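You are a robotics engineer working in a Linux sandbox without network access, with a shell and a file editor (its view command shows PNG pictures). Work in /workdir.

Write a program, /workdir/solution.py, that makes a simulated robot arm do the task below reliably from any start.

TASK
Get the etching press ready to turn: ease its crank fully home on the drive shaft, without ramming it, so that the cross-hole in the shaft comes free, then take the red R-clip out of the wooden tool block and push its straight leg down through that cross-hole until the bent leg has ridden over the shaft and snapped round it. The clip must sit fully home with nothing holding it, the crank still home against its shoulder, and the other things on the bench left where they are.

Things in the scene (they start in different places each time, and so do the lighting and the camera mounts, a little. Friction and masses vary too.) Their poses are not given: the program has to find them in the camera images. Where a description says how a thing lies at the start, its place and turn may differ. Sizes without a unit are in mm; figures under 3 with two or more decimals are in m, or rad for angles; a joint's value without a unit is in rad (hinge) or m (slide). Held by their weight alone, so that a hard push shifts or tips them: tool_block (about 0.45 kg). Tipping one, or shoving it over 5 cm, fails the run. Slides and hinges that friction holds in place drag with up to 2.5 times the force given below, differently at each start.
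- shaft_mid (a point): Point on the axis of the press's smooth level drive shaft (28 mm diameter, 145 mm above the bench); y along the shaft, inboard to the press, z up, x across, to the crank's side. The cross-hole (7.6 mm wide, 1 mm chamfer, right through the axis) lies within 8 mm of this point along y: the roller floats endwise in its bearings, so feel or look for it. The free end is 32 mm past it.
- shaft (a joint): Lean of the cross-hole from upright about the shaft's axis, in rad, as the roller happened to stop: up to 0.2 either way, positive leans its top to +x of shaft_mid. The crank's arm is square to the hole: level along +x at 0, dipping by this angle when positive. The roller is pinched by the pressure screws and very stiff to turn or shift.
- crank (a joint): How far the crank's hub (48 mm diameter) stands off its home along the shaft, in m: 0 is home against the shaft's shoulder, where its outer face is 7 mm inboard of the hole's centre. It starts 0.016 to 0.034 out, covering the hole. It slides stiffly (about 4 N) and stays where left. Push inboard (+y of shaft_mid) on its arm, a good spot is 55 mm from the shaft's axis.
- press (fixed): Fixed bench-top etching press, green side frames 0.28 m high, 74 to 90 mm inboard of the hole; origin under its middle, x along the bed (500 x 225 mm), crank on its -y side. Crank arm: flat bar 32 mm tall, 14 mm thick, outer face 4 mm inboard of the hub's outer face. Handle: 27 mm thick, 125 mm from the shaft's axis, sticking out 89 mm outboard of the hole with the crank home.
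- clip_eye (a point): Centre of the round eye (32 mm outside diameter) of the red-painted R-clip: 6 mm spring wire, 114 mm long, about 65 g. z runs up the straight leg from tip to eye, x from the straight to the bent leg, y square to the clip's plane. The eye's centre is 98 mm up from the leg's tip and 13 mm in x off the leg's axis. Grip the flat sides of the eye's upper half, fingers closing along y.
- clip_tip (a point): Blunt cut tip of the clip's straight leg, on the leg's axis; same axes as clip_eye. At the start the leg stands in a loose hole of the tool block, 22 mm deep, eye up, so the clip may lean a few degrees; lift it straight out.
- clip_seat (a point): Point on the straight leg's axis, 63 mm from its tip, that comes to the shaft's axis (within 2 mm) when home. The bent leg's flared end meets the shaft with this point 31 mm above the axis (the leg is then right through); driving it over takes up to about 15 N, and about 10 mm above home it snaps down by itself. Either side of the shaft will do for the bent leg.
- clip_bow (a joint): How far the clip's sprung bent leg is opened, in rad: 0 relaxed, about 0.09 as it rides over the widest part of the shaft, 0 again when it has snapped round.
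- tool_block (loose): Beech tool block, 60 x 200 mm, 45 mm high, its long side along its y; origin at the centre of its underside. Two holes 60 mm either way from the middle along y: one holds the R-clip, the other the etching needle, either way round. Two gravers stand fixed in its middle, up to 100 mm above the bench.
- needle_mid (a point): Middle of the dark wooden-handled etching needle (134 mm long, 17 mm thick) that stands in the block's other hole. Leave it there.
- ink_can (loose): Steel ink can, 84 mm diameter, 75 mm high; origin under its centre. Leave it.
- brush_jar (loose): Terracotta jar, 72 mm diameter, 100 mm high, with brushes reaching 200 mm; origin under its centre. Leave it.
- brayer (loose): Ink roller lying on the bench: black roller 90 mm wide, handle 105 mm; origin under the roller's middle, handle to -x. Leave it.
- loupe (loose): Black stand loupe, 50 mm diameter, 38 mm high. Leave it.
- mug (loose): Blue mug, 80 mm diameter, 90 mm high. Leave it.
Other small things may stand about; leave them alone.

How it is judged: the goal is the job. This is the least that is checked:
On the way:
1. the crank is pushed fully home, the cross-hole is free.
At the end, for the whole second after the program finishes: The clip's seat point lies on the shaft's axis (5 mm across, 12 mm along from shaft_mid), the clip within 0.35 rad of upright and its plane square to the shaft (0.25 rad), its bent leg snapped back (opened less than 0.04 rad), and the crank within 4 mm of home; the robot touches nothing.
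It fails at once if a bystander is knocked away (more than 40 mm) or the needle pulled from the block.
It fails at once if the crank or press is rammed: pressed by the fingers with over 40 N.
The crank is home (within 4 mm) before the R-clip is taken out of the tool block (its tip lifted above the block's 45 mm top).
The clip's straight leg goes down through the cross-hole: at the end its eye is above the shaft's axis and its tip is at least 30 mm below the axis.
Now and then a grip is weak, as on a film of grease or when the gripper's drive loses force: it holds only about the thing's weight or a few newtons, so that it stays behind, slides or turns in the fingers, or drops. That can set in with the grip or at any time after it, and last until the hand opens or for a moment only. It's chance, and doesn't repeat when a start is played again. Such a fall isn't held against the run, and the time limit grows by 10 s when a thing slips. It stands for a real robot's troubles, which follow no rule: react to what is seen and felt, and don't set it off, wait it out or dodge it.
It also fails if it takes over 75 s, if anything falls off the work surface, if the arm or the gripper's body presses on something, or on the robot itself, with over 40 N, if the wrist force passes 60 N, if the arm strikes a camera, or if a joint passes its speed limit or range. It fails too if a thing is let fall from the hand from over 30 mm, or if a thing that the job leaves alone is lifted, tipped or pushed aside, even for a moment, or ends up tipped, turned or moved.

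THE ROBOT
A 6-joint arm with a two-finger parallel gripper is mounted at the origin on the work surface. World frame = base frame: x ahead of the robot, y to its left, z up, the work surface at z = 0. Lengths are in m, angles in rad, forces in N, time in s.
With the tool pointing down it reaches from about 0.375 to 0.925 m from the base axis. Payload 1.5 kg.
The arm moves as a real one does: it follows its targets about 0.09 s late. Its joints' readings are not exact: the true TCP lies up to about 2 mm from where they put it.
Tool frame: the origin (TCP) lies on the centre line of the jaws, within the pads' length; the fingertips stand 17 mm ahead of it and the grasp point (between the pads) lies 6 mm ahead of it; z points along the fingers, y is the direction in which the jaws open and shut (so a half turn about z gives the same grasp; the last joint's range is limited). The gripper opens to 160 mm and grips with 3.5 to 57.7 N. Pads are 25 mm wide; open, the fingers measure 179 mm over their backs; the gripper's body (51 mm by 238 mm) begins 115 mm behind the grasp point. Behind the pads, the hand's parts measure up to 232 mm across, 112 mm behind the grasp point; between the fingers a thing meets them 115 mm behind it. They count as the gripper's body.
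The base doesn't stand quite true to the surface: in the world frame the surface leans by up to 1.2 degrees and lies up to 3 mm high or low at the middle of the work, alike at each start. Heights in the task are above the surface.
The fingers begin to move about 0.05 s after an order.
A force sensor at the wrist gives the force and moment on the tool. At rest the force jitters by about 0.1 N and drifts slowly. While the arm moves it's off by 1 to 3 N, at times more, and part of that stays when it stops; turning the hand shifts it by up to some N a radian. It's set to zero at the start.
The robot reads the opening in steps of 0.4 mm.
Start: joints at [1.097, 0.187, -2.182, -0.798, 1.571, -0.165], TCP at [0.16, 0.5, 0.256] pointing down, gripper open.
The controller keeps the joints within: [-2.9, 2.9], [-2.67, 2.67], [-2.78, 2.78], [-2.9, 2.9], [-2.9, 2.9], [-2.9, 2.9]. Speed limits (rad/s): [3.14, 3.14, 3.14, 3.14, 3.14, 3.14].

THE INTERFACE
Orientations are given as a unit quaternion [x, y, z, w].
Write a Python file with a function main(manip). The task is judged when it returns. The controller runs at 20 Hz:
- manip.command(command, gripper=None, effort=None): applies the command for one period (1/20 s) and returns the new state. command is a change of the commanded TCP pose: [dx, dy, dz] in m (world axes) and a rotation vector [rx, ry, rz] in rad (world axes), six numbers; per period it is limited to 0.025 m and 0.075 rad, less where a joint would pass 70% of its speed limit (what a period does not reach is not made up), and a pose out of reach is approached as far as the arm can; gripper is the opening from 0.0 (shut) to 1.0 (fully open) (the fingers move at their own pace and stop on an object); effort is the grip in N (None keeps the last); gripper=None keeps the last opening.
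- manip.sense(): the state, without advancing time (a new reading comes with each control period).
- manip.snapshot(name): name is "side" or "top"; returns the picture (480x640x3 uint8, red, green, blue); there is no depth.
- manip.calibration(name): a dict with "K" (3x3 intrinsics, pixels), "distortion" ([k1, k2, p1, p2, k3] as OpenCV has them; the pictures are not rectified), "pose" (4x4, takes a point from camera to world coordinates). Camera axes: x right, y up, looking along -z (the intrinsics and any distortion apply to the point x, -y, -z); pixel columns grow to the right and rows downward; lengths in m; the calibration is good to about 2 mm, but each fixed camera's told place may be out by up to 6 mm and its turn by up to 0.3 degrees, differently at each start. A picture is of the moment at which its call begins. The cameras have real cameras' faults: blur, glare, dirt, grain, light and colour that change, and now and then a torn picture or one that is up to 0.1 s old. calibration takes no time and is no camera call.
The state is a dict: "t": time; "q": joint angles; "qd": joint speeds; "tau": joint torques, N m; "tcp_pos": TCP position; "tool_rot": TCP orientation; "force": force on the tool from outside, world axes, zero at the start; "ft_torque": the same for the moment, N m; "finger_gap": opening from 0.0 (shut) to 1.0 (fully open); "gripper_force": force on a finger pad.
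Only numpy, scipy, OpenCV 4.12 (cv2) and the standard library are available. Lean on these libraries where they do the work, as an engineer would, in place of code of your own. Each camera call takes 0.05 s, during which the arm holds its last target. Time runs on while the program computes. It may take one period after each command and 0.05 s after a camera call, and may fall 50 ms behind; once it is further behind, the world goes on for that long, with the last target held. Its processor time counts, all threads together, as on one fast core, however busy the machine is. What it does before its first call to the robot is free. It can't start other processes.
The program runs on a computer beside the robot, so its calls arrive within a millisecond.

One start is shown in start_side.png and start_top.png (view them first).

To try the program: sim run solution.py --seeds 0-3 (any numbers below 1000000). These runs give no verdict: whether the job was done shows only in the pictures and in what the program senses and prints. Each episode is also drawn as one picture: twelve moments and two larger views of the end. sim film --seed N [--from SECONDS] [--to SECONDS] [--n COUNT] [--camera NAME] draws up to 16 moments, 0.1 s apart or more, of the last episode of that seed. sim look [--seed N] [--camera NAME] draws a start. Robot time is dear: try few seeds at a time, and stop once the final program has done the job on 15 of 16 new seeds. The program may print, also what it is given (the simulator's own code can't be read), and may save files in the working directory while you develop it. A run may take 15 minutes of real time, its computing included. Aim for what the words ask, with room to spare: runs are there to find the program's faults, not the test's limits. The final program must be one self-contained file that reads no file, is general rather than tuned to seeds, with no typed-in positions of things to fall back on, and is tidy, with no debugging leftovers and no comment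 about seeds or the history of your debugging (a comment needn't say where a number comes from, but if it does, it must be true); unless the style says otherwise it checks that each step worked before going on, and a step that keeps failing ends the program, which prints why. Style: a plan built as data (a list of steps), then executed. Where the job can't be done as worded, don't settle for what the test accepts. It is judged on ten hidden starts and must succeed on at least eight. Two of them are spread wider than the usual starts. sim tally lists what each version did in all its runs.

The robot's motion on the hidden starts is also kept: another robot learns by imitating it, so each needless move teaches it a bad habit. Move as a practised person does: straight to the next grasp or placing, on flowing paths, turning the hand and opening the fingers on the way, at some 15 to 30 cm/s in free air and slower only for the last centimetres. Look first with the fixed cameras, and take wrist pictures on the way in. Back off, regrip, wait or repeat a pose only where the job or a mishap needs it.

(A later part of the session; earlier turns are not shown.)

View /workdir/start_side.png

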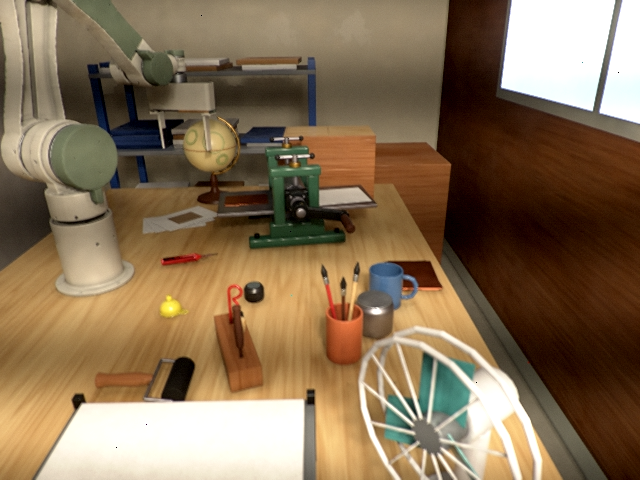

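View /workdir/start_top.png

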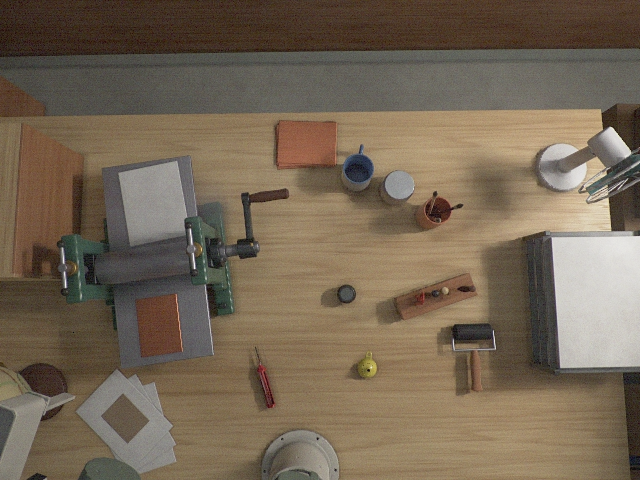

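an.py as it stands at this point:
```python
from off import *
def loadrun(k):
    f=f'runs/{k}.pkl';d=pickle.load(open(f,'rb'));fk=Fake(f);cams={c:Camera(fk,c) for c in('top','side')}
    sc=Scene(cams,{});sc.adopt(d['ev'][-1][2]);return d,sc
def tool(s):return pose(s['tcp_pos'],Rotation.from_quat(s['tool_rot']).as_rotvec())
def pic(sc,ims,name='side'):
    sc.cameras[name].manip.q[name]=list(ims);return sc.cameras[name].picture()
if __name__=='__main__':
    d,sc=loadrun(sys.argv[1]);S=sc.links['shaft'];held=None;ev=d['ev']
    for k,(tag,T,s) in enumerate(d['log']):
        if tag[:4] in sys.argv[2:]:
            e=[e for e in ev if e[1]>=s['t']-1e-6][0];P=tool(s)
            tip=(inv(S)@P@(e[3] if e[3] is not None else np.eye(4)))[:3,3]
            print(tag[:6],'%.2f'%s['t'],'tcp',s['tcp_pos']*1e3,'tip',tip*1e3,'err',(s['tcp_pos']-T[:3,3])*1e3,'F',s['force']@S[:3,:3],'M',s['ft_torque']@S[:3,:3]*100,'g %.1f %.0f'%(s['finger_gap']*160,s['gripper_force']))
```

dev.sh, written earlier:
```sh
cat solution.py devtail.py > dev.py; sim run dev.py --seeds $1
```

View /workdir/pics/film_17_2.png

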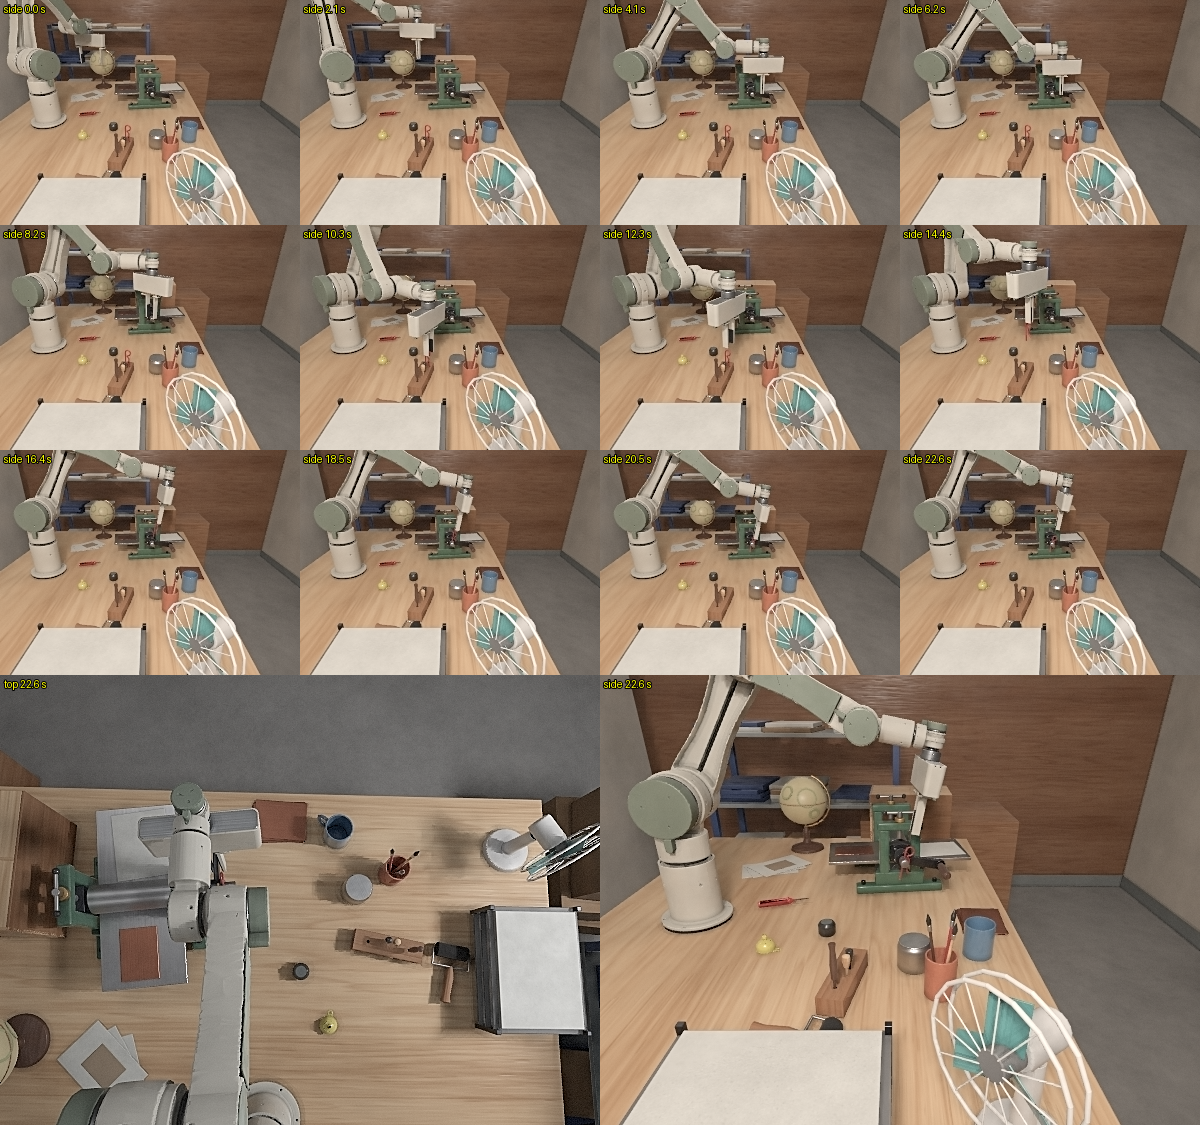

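```bash
cd /workdir; sh dev.sh 4-11 | grep -v -e drawn -e printed
```

```text
seed 4: ran (18.87 s, 0.33 s of it while the program computed)
  peaks (forces smoothed over 0.04 s; joint_speed as a share of its limit): {'wrist_N': 16.5, 'joint_speed': 0.43}
    Done: the crank is home and the clip is seated.
    key 4368 survey@0.5 reach_cr@4.9 push_cra@7.1 reach_cl@9.4 grip_cli@9.8 carry_cl@12.8 aim_clip@13.6 thread_l@14.4 drive_ho@16.4 let_go@17.4 check_se@17.5
    ['survey 0.91', 'aim_clip 0.85', 'check_se 0.78']
seed 5: ran (18.08 s, 0.33 s of it while the program computed)
  peaks (forces smoothed over 0.04 s; joint_speed as a share of its limit): {'wrist_N': 17.77, 'joint_speed': 0.29}
    Done: the crank is home and the clip is seated.
    key 94978 survey@0.5 reach_cr@4.0 push_cra@5.3 reach_cl@8.3 grip_cli@8.7 carry_cl@11.9 aim_clip@12.8 thread_l@13.6 drive_ho@15.6 let_go@16.6 check_se@16.7
    ['survey 0.92', 'aim_clip 0.83', 'check_se 0.74']
seed 6: ran (18.57 s, 0.33 s of it while the program computed)
  peaks (forces smoothed over 0.04 s; joint_speed as a share of its limit): {'wrist_N': 18.86, 'joint_speed': 0.35}
    Done: the crank is home and the clip is seated.
    key 66288 survey@0.5 reach_cr@4.1 push_cra@6.3 reach_cl@9.4 grip_cli@9.8 carry_cl@12.3 aim_clip@13.2 thread_l@14.0 drive_ho@16.1 let_go@17.1 check_se@17.2
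    ['survey 0.94', 'aim_clip 0.86', 'check_se 0.86']
seed 7: ran (18.97 s, 0.22 s of it while the program computed)
  peaks (forces smoothed over 0.04 s; joint_speed as a share of its limit): {'wrist_N': 17.74, 'joint_speed': 0.33}
    Done: the crank is home and the clip is seated.
    key 64342 survey@0.5 reach_cr@4.7 push_cra@6.3 reach_cl@9.6 grip_cli@10.0 carry_cl@12.9 aim_clip@13.7 thread_l@14.5 drive_ho@16.6 let_go@17.5 check_se@17.7
    ['survey 0.89', 'aim_clip 0.85', 'check_se 0.82']
seed 8: ran (19.72 s, 0.27 s of it while the program computed)
  peaks (forces smoothed over 0.04 s; joint_speed as a share of its limit): {'wrist_N': 17.12, 'joint_speed': 0.26}
    Done: the crank is home and the clip is seated.
    key 14316 survey@0.5 reach_cr@4.4 push_cra@5.9 reach_cl@9.5 grip_cli@9.9 carry_cl@13.5 aim_clip@14.4 thread_l@15.2 drive_ho@17.3 let_go@18.2 check_se@18.4
    ['survey 0.93', 'aim_clip 0.89', 'check_se 0.81']
seed 9: ran (18.77 s, 0.27 s of it while the program computed)
  peaks (forces smoothed over 0.04 s; joint_speed as a share of its limit): {'wrist_N': 17.41, 'joint_speed': 0.29}
    Done: the crank is home and the clip is seated.
    key 97293 survey@0.5 reach_cr@4.1 push_cra@5.6 reach_cl@8.8 grip_cli@9.2 carry_cl@12.5 aim_clip@13.4 thread_l@14.2 drive_ho@16.3 let_go@17.3 check_se@17.4
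    ['survey 0.78', 'aim_clip 0.82', 'check_se 0.81']
seed 10: ran (18.21 s, 0.26 s of it while the program computed)
  peaks (forces smoothed over 0.04 s; joint_speed as a share of its limit): {'wrist_N': 16.3, 'joint_speed': 0.42}
    Done: the crank is home and the clip is seated.
    key 60932 survey@0.5 reach_cr@4.6 push_cra@6.5 reach_cl@9.0 grip_cli@9.4 carry_cl@12.1 aim_clip@12.9 thread_l@13.7 drive_ho@15.8 let_go@16.7 check_se@16.9
    ['survey 0.74', 'aim_clip 0.91', 'check_se 0.86']
seed 11: ran (19.54 s, 0.24 s of it while the program computed)
  peaks (forces smoothed over 0.04 s; joint_speed as a share of its limit): {'wrist_N': 16.68, 'joint_speed': 0.28}
    Done: the crank is home and the clip is seated.
    key 62472 survey@0.5 reach_cr@4.1 push_cra@5.5 reach_cl@9.5 grip_cli@9.9 carry_cl@13.3 aim_clip@14.1 thread_l@15.0 drive_ho@17.1 let_go@18.1 check_se@18.2
    ['survey 0.91', 'aim_clip 0.93', 'check_se 0.80']
8 run
```

```bash
cd /workdir; cat > sm.py <<'E'
from an import *
import os
T=[]
for f in (sorted(glob.glob('runs/*.pkl'),key=os.path.getmtime)[-int(sys.argv[1]):]):
    k=f[5:-4];d,sc=loadrun(k);S=sc.links['shaft'];ev={e[0]:e for e in d['ev']};L=d['log']
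    if 'aim_clip' not in ev: print(k,'no aim');continue
    held=ev['aim_clip'][3];sel=lambda t:[l for l in L if l[0]==t]
    th=sel('thread_leg')+sel('drive_home');tips=np.array([(inv(S)@tool(l[2])@held)[:3,3] for l in th])*1e3
    F=np.array([l[2]['force']@S[:3,:3] for l in th]);M=np.array([l[2]['ft_torque']@S[:3,:3] for l in th]);F-=F[:4].mean(0);M-=M[:4].mean(0)
    e=(tips[:,2]<14)&(tips[:,2]>6);m=(tips[:,2]<-12)&(tips[:,2]>-26)
    g=sel('grip_clip');c=sel('carry_clip')
    print(k,'felt dy %.1f'%((ev['push_crank'][2][7]-ev['survey'][2][7])*1e3+1e3*(ev['push_crank'][2][4]-ev['survey'][2][4])),'held',apply(inv(held),[0,0,0])*1e3,'%.0f'%(held[0,2]*1e3),'entry Fz %.1f'%F[e,2].max(),'Flat',np.array([-M[e,1].mean(),M[e,0].mean()])/.33,'deep tip',tips[m,:2].mean(0),np.array([-M[m,1].mean(),M[m,0].mean()])/.33,'peak %.1f'%F[:,2].max(),'gripF',g[-1][2]['force']-g[0][2]['force'],'minG %.0f'%min(l[2]['gripper_force'] for l in c+th))
    hv=[p for p in d['pics'] if p[0]=='aim_clip'][-3:];en=d['pics'][-3:]
    T.append(np.hstack([draw(sc,'side',S[:3,3]+[0,0,.075],20,32,6,apply(tool(hv[0][2])@held,WIRE[::4]),pic(sc,[p[3] for p in hv])),draw(sc,'side',S[:3,3],20,32,6,apply(S@pose(-SEAT*Z),WIRE[::4]),pic(sc,[p[3] for p in en]))]))
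sheet(T,4,'pics/a.png')
E
python3 sm.py 12; sim tally
```

View /workdir/pics/a.png

```text
94264 felt dy -6.3 held [ 13.3   0.  112.6] 2 entry Fz 0.1 Flat [ 0. -0.] deep tip [ 0.3 -0.4] [ 0.8 -0. ] peak 17.0 gripF [-0.4  0.4  1.4] minG 50
72092 felt dy -2.4 held [  9.9  -0.  110.4] -25 entry Fz 0.3 Flat [-0.  -0.2] deep tip [ 0.2 -0.8] [-0.  -0.1] peak 13.4 gripF [-1.   0.9  2.4] minG 50
38010 felt dy -1.7 held [ 10.3  -0.  114.8] -6 entry Fz 0.2 Flat [-0.3  0. ] deep tip [-0.3 -0.2] [-0.  0.] peak 15.5 gripF [-0.9  0.8  1.8] minG 6
7854 felt dy -2.6 held [ 12.   -0.  109.3] 3 entry Fz 0.2 Flat [-0.   0.2] deep tip [-0.2 -0.2] [-0.2  0.3] peak 15.7 gripF [-0.6 -0.3  0.1] minG 0
66288 felt dy 0.6 held [ 13.3  -0.  112.5] 2 entry Fz 0.7 Flat [-0.5  0. ] deep tip [-0.7 -0.5] [-1.2  0. ] peak 17.5 gripF [-0.5  0.8  2. ] minG 50
4368 felt dy 1.6 held [ 12.5  -0.  113.4] -11 entry Fz 0.1 Flat [-0.  0.] deep tip [-0.2 -0.4] [-0.   0.1] peak 13.7 gripF [-0.1 -0.1  0.8] minG 50
94978 felt dy -1.5 held [ 11.2  -0.  111.8] -15 entry Fz 0.1 Flat [-0. -0.] deep tip [-0.3  0.2] [ 0. -0.] peak 14.4 gripF [-0.8  0.5  1.7] minG 13
64342 felt dy -0.4 held [ 13.6  -0.  113. ] 3 entry Fz -0.1 Flat [-0.1 -0. ] deep tip [-0.1 -0.2] [-0. -0.] peak 16.3 gripF [-0.4  1.2  2.1] minG 15
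97293 felt dy -4.1 held [ 13.3  -0.  112.7] 2 entry Fz 0.0 Flat [-0.  0.] deep tip [-0.5 -0.5] [-0.8  0. ] peak 16.2 gripF [-0.2  0.2  1.2] minG 50
14316 felt dy 3.2 held [ 10.9  -0.  112.2] -5 entry Fz -0.0 Flat [-0. -0.] deep tip [-0.2 -0.6] [-0. -0.] peak 16.0 gripF [-0.2  0.4  1.4] minG 50
60932 felt dy -1.5 held [ 11.3  -0.  112.4] -12 entry Fz -0.1 Flat [-0. -0.] deep tip [-0.4  0.1] [ 0.  -0.1] peak 14.9 gripF [-0.4 -0.   1.1] minG 50
62472 felt dy -0.0 held [ 13.8   0.  111.6] 23 entry Fz 0.7 Flat [-0. -0.] deep tip [-0.2 -0.5] [-0.  -0.2] peak 17.4 gripF [0.2 0.7 1.1] minG 50
version 1, probe.py: 1 runs, on seeds 0; peak wrist force 0 N, highest fall 0 mm, largest shift of a thing to be left alone 0 mm
version 2, probe.py: 11 runs, on seeds 1-11; peak wrist force 0 N, highest fall 0 mm, largest shift of a thing to be left alone 0 mm
version 3, exp1.py: 1 runs, on seeds 5; peak wrist force 26 N, highest fall 0 mm, largest shift of a thing to be left alone 6 mm
version 4, dev.py: 12 runs, on seeds 0-11; peak wrist force 21 N, highest fall 1 mm, largest shift of a thing to be left alone 2 mm
The program as it stands hasn't run.
```

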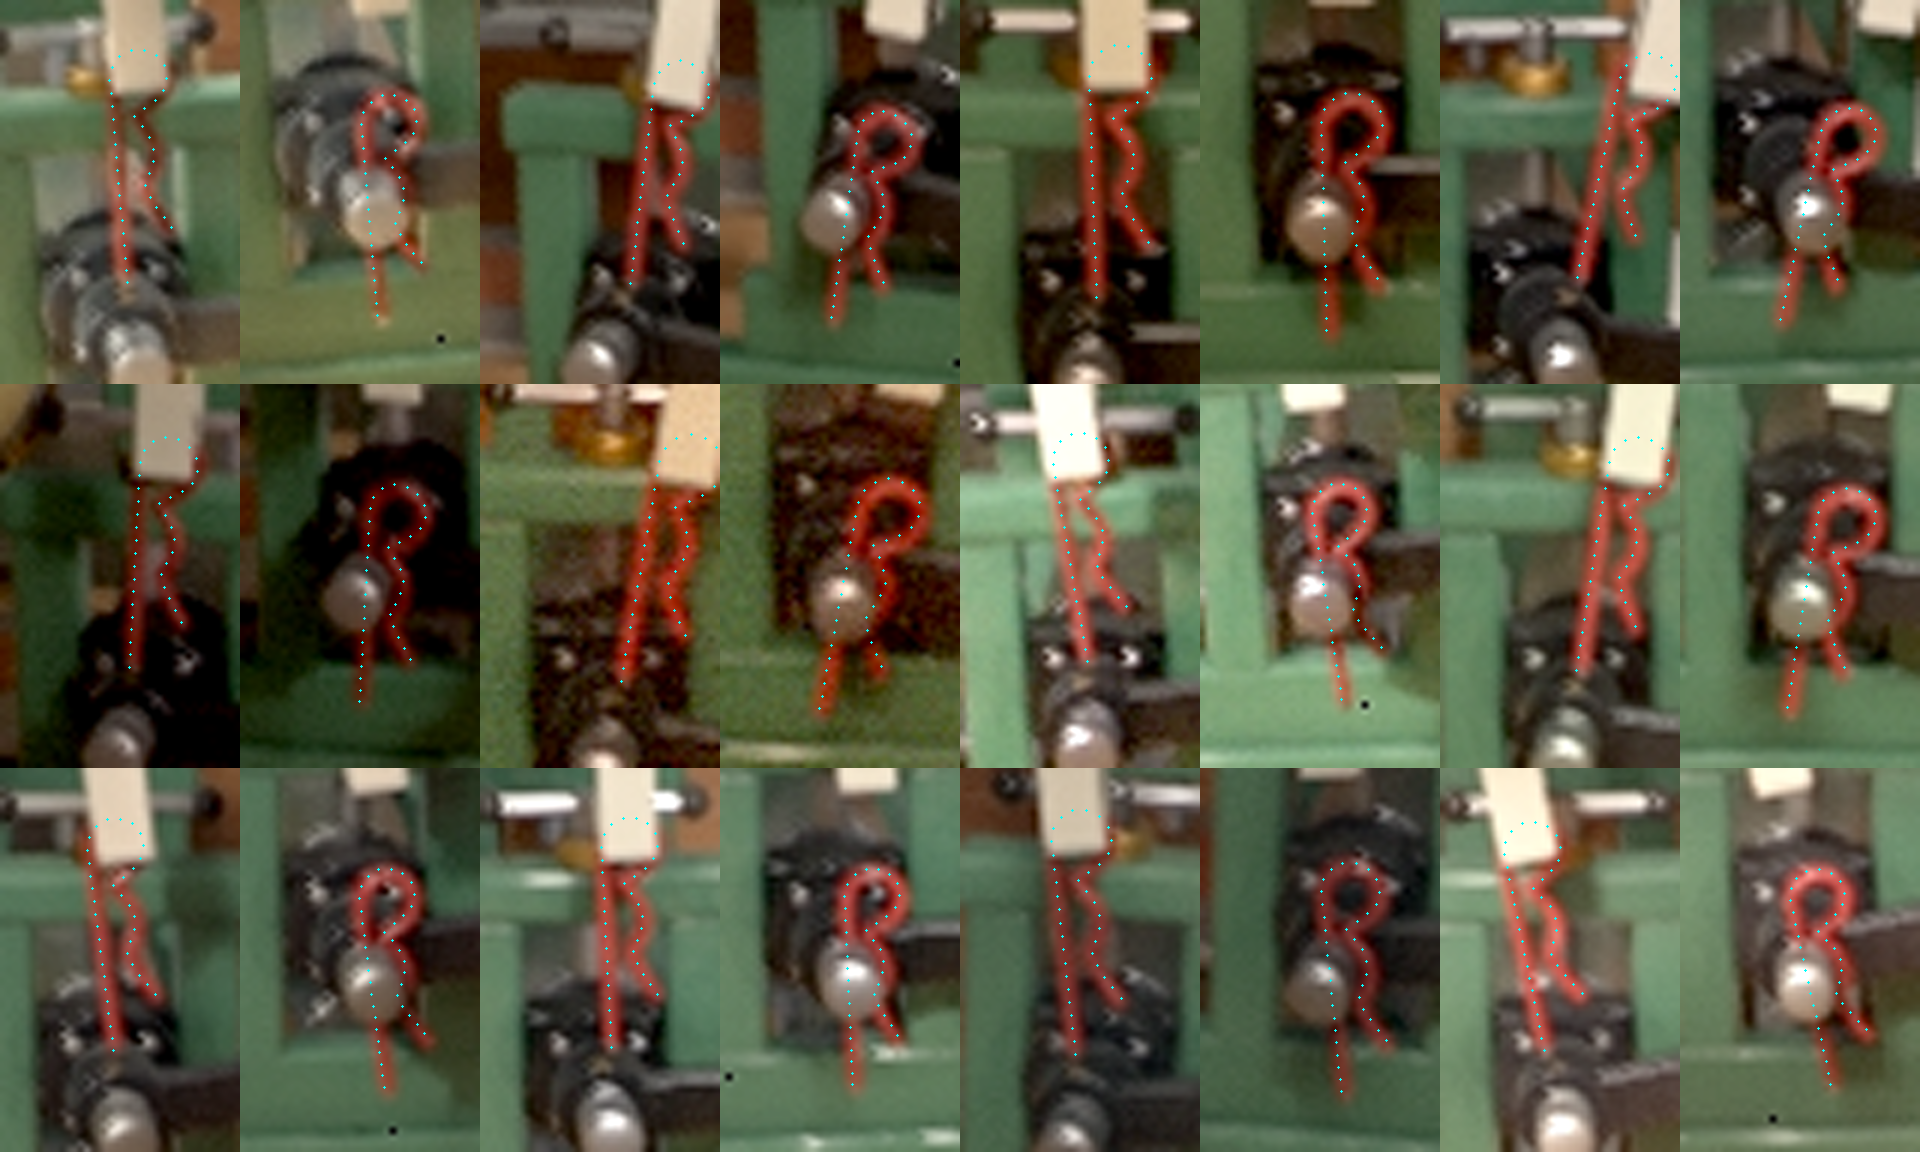

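```bash
cd /workdir; cat > t4.py <<'E'
from an import *
for k in (38010,94978,64342):
    d,sc=loadrun(k)
    print(k,[(l[0][:5],round(l[2]['t'],2),round(l[2]['gripper_force'],1),round(l[2]['finger_gap']*160,1)) for l in d['log'] if l[0] in('carry_clip','aim_clip','thread_leg','drive_home') and l[2]['gripper_force']<47])
o=pickle.load(open('exp5.pkl','rb'))
R=[]
def m(x):return np.median(x,0).astype(np.uint8)
def ov(a,b,c):
    a,b=[cv2.cvtColor(x,cv2.COLOR_RGB2GRAY).astype(float)[c[1]-55:c[1]+50,c[0]-50:c[0]+50] for x in(a,b)];b*=a.mean()/b.mean()
    return cv2.resize(np.dstack([a,a,b]).clip(0,255).astype(np.uint8),None,fx=4,fy=4,interpolation=cv2.INTER_CUBIC)
R.append(ov(m(o['raw']['side']),m(o['pre']),(312,300)));R.append(ov(m(o['raw']['side']),m(o['end']),(312,300)))
import os
for f in sorted(glob.glob('runs/*.pkl'),key=os.path.getmtime):
    d,sc=loadrun(f[5:-4]);P=[p[3] for p in d['pics'] if p[1]=='side'];c=sc.cameras['side'].project(apply(sc.links['block'],[0,0,.06])).astype(int)
    R.append(ov(m(P[:3]),m(P[-3:]),c))
sheet(R,5,'pics/a.png')
E
python3 t4.py
```

View /workdir/pics/a.png

```text
38010 [('aim_c', 13.72, 11.8, 5.7), ('threa', 13.78, 6.4, 5.7)]
94978 [('carry', 8.82, 16.7, 5.7), ('carry', 8.88, 13.1, 5.7), ('carry', 8.93, 12.7, 5.7), ('carry', 8.97, 12.7, 5.7), ('carry', 9.03, 12.7, 5.7), ('carry', 9.07, 12.7, 5.7), ('carry', 9.12, 12.7, 5.7), ('carry', 9.18, 12.7, 5.7), ('carry', 9.22, 12.7, 5.7), ('carry', 9.28, 12.7, 5.7), ('carry', 9.32, 12.7, 5.7), ('carry', 9.38, 12.7, 5.7), ('carry', 9.43, 12.7, 5.7), ('carry', 9.47, 12.7, 5.7), ('carry', 9.53, 12.7, 5.7), ('carry', 9.57, 12.7, 5.7), ('carry', 9.62, 12.7, 5.7), ('carry', 9.68, 12.7, 5.7), ('carry', 9.72, 12.7, 5.7), ('carry', 9.78, 12.7, 5.7), ('carry', 9.82, 12.7, 5.7), ('carry', 9.88, 12.7, 5.7), ('carry', 9.93, 12.7, 5.7), ('carry', 9.97, 12.7, 5.7), ('carry', 10.03, 12.7, 5.7), ('carry', 10.07, 12.7, 5.7), ('carry', 10.12, 12.7, 5.7), ('carry', 10.18, 12.7, 5.7), ('carry', 10.22, 12.7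, 5.7), ('carry', 10.28, 12.7, 5.7), ('carry', 10.32, 12.7, 5.7), ('carry', 10.38, 12.7, 5.7), ('carry', 10.43, 12.7, 5.7), ('carry', 10.47, 12.7, 5.7), ('carry', 10.53, 12.7, 5.7), ('carry', 10.57, 12.7, 5.7), ('carry', 10.62, 12.7, 5.7), ('carry', 10.68, 12.7, 5.7), ('carry', 10.72, 12.7, 5.7), ('carry', 10.78, 12.7, 5.7), ('carry', 10.82, 12.7, 5.7), ('carry', 10.88, 12.7, 5.7), ('carry', 10.93, 12.7, 5.7), ('carry', 10.97, 12.7, 5.7), ('carry', 11.03, 12.7, 5.7), ('carry', 11.07, 12.7, 5.7), ('carry', 11.12, 12.7, 5.7), ('carry', 11.18, 12.7, 5.7), ('carry', 11.22, 12.7, 5.7), ('carry', 11.28, 12.7, 5.7), ('carry', 11.32, 12.7, 5.7), ('carry', 11.38, 12.7, 5.7), ('carry', 11.43, 12.7, 5.7), ('carry', 11.47, 12.7, 5.7), ('carry', 11.53, 12.7, 5.7), ('carry', 11.57, 12.7, 5.7), ('carry', 11.62, 12.7, 5.7), ('carry', 11.68, 12.7, 5.7), ('carry', 11.72, 12.7, 5.7), ('carry', 11.78, 12.7, 5.7), ('carry', 11.82, 12.7, 5.7), ('carry', 11.88, 12.7, 5.7), ('aim_c', 11.93, 12.7, 5.7), ('aim_c', 11.97, 12.7, 5.7), ('aim_c', 12.22, 12.7, 5.7), ('aim_c', 12.28, 12.7, 5.7), ('aim_c', 12.32, 12.7, 5.7), ('aim_c', 12.38, 12.7, 5.7), ('aim_c', 12.43, 12.7, 5.7), ('aim_c', 12.47, 12.7, 5.7), ('aim_c', 12.53, 12.7, 5.7), ('aim_c', 12.57, 12.7, 5.7), ('aim_c', 12.62, 12.7, 5.7), ('aim_c', 12.68, 12.7, 5.7), ('aim_c', 12.72, 12.7, 5.7), ('aim_c', 12.78, 12.7, 5.7), ('threa', 12.82, 12.7, 5.7), ('threa', 12.88, 12.7, 5.7), ('threa', 12.93, 12.7, 5.7), ('threa', 12.97, 12.7, 5.7), ('threa', 13.03, 12.7, 5.7), ('threa', 13.07, 12.7, 5.7), ('threa', 13.12, 12.7, 5.7), ('threa', 13.18, 12.7, 5.7), ('threa', 13.22, 12.7, 5.7), ('threa', 13.28, 12.7, 5.7), ('threa', 13.32, 12.7, 5.7), ('threa', 13.38, 12.7, 5.7), ('threa', 13.43, 12.7, 5.7), ('threa', 13.47, 12.7, 5.7), ('threa', 13.53, 12.7, 5.7), ('threa', 13.57, 12.7, 5.7), ('drive', 13.62, 12.7, 5.7), ('drive', 13.68, 12.7, 5.7), ('drive', 13.72, 12.7, 5.7), ('drive', 13.78, 12.7, 5.7), ('drive', 13.82, 12.7, 5.7), ('drive', 13.88, 12.7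, 5.7), ('drive', 13.93, 12.7, 5.7), ('drive', 13.97, 12.7, 5.7), ('drive', 14.03, 12.7, 5.7), ('drive', 14.07, 12.7, 5.7), ('drive', 14.12, 12.7, 5.7), ('drive', 14.18, 12.7, 5.7), ('drive', 14.22, 12.7, 5.7), ('drive', 14.28, 12.7, 5.7), ('drive', 14.32, 12.7, 5.7), ('drive', 14.38, 12.7, 5.7), ('drive', 14.43, 12.7, 5.7), ('drive', 14.47, 12.7, 5.7)]
64342 [('carry', 11.27, 20.7, 5.3), ('carry', 11.32, 15.7, 5.7), ('carry', 11.37, 15.2, 5.7), ('carry', 11.42, 15.2, 5.7), ('carry', 11.47, 15.2, 5.7), ('carry', 11.52, 15.2, 5.7), ('carry', 11.57, 15.2, 5.7), ('carry', 11.62, 15.2, 5.7), ('carry', 11.67, 15.2, 5.7), ('carry', 11.72, 15.2, 5.7), ('carry', 11.77, 15.2, 5.7), ('carry', 11.82, 15.2, 5.7), ('carry', 11.87, 15.2, 5.7), ('carry', 11.92, 15.2, 5.7), ('carry', 11.97, 15.2, 5.7), ('carry', 12.02, 15.2, 5.7), ('carry', 12.07, 15.2, 5.7), ('carry', 12.12, 15.2, 5.7), ('carry', 12.17, 15.2, 5.7), ('carry', 12.22, 15.2, 5.7), ('carry', 12.27, 15.2, 5.7), ('carry', 12.32, 15.2, 5.7), ('carry', 12.37, 15.2, 5.7), ('carry', 12.42, 15.2, 5.7), ('carry', 12.47, 15.2, 5.7), ('carry', 12.52, 15.2, 5.7), ('carry', 12.57, 15.2, 5.7), ('carry', 12.62, 15.2, 5.7), ('carry', 12.67, 15.2, 5.7), ('carry', 12.72, 15.2, 5.7), ('carry', 12.77, 15.2, 5.7), ('carry', 12.82, 15.2, 5.7), ('carry', 12.87, 15.2, 5.7), ('aim_c', 12.92, 15.2, 5.7), ('aim_c', 12.97, 15.2, 5.7), ('aim_c', 13.17, 15.2, 5.7), ('aim_c', 13.22, 15.2, 5.7), ('aim_c', 13.27, 15.2, 5.7), ('aim_c', 13.32, 15.2, 5.7), ('aim_c', 13.37, 15.2, 5.7), ('aim_c', 13.42, 15.2, 5.7), ('aim_c', 13.47, 15.2, 5.7), ('aim_c', 13.52, 15.2, 5.7), ('aim_c', 13.57, 15.2, 5.7), ('aim_c', 13.62, 15.2, 5.7), ('aim_c', 13.67, 15.2, 5.7), ('aim_c', 13.72, 15.2, 5.7), ('threa', 13.77, 15.2, 5.7), ('threa', 13.82, 15.2, 5.7), ('threa', 13.87, 15.2, 5.7), ('threa', 13.92, 15.2, 5.7), ('threa', 13.97, 15.2, 5.7), ('threa', 14.02, 15.2, 5.7), ('threa', 14.07, 15.2, 5.7), ('threa', 14.12, 15.2, 5.7), ('threa', 14.17, 15.2, 5.7), ('threa', 14.22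, 15.2, 5.7), ('threa', 14.27, 15.2, 5.7), ('threa', 14.32, 15.2, 5.7), ('threa', 14.37, 15.2, 5.7), ('threa', 14.42, 15.2, 5.7), ('threa', 14.47, 15.2, 5.7), ('threa', 14.52, 15.2, 5.7), ('drive', 14.57, 15.2, 5.7), ('drive', 14.62, 15.2, 5.7), ('drive', 14.67, 15.2, 5.7), ('drive', 14.72, 15.2, 5.7), ('drive', 14.77, 15.2, 5.7), ('drive', 14.82, 15.2, 5.7), ('drive', 14.87, 15.2, 5.7), ('drive', 14.92, 15.2, 5.7), ('drive', 14.97, 15.2, 5.7), ('drive', 15.02, 15.2, 5.7), ('drive', 15.07, 15.2, 5.7), ('drive', 15.12, 15.2, 5.7), ('drive', 15.17, 15.2, 5.7), ('drive', 15.22, 15.2, 5.7), ('drive', 15.27, 15.2, 5.7), ('drive', 15.32, 15.2, 5.7), ('drive', 15.37, 15.2, 5.7), ('drive', 15.42, 15.2, 5.7)]
```

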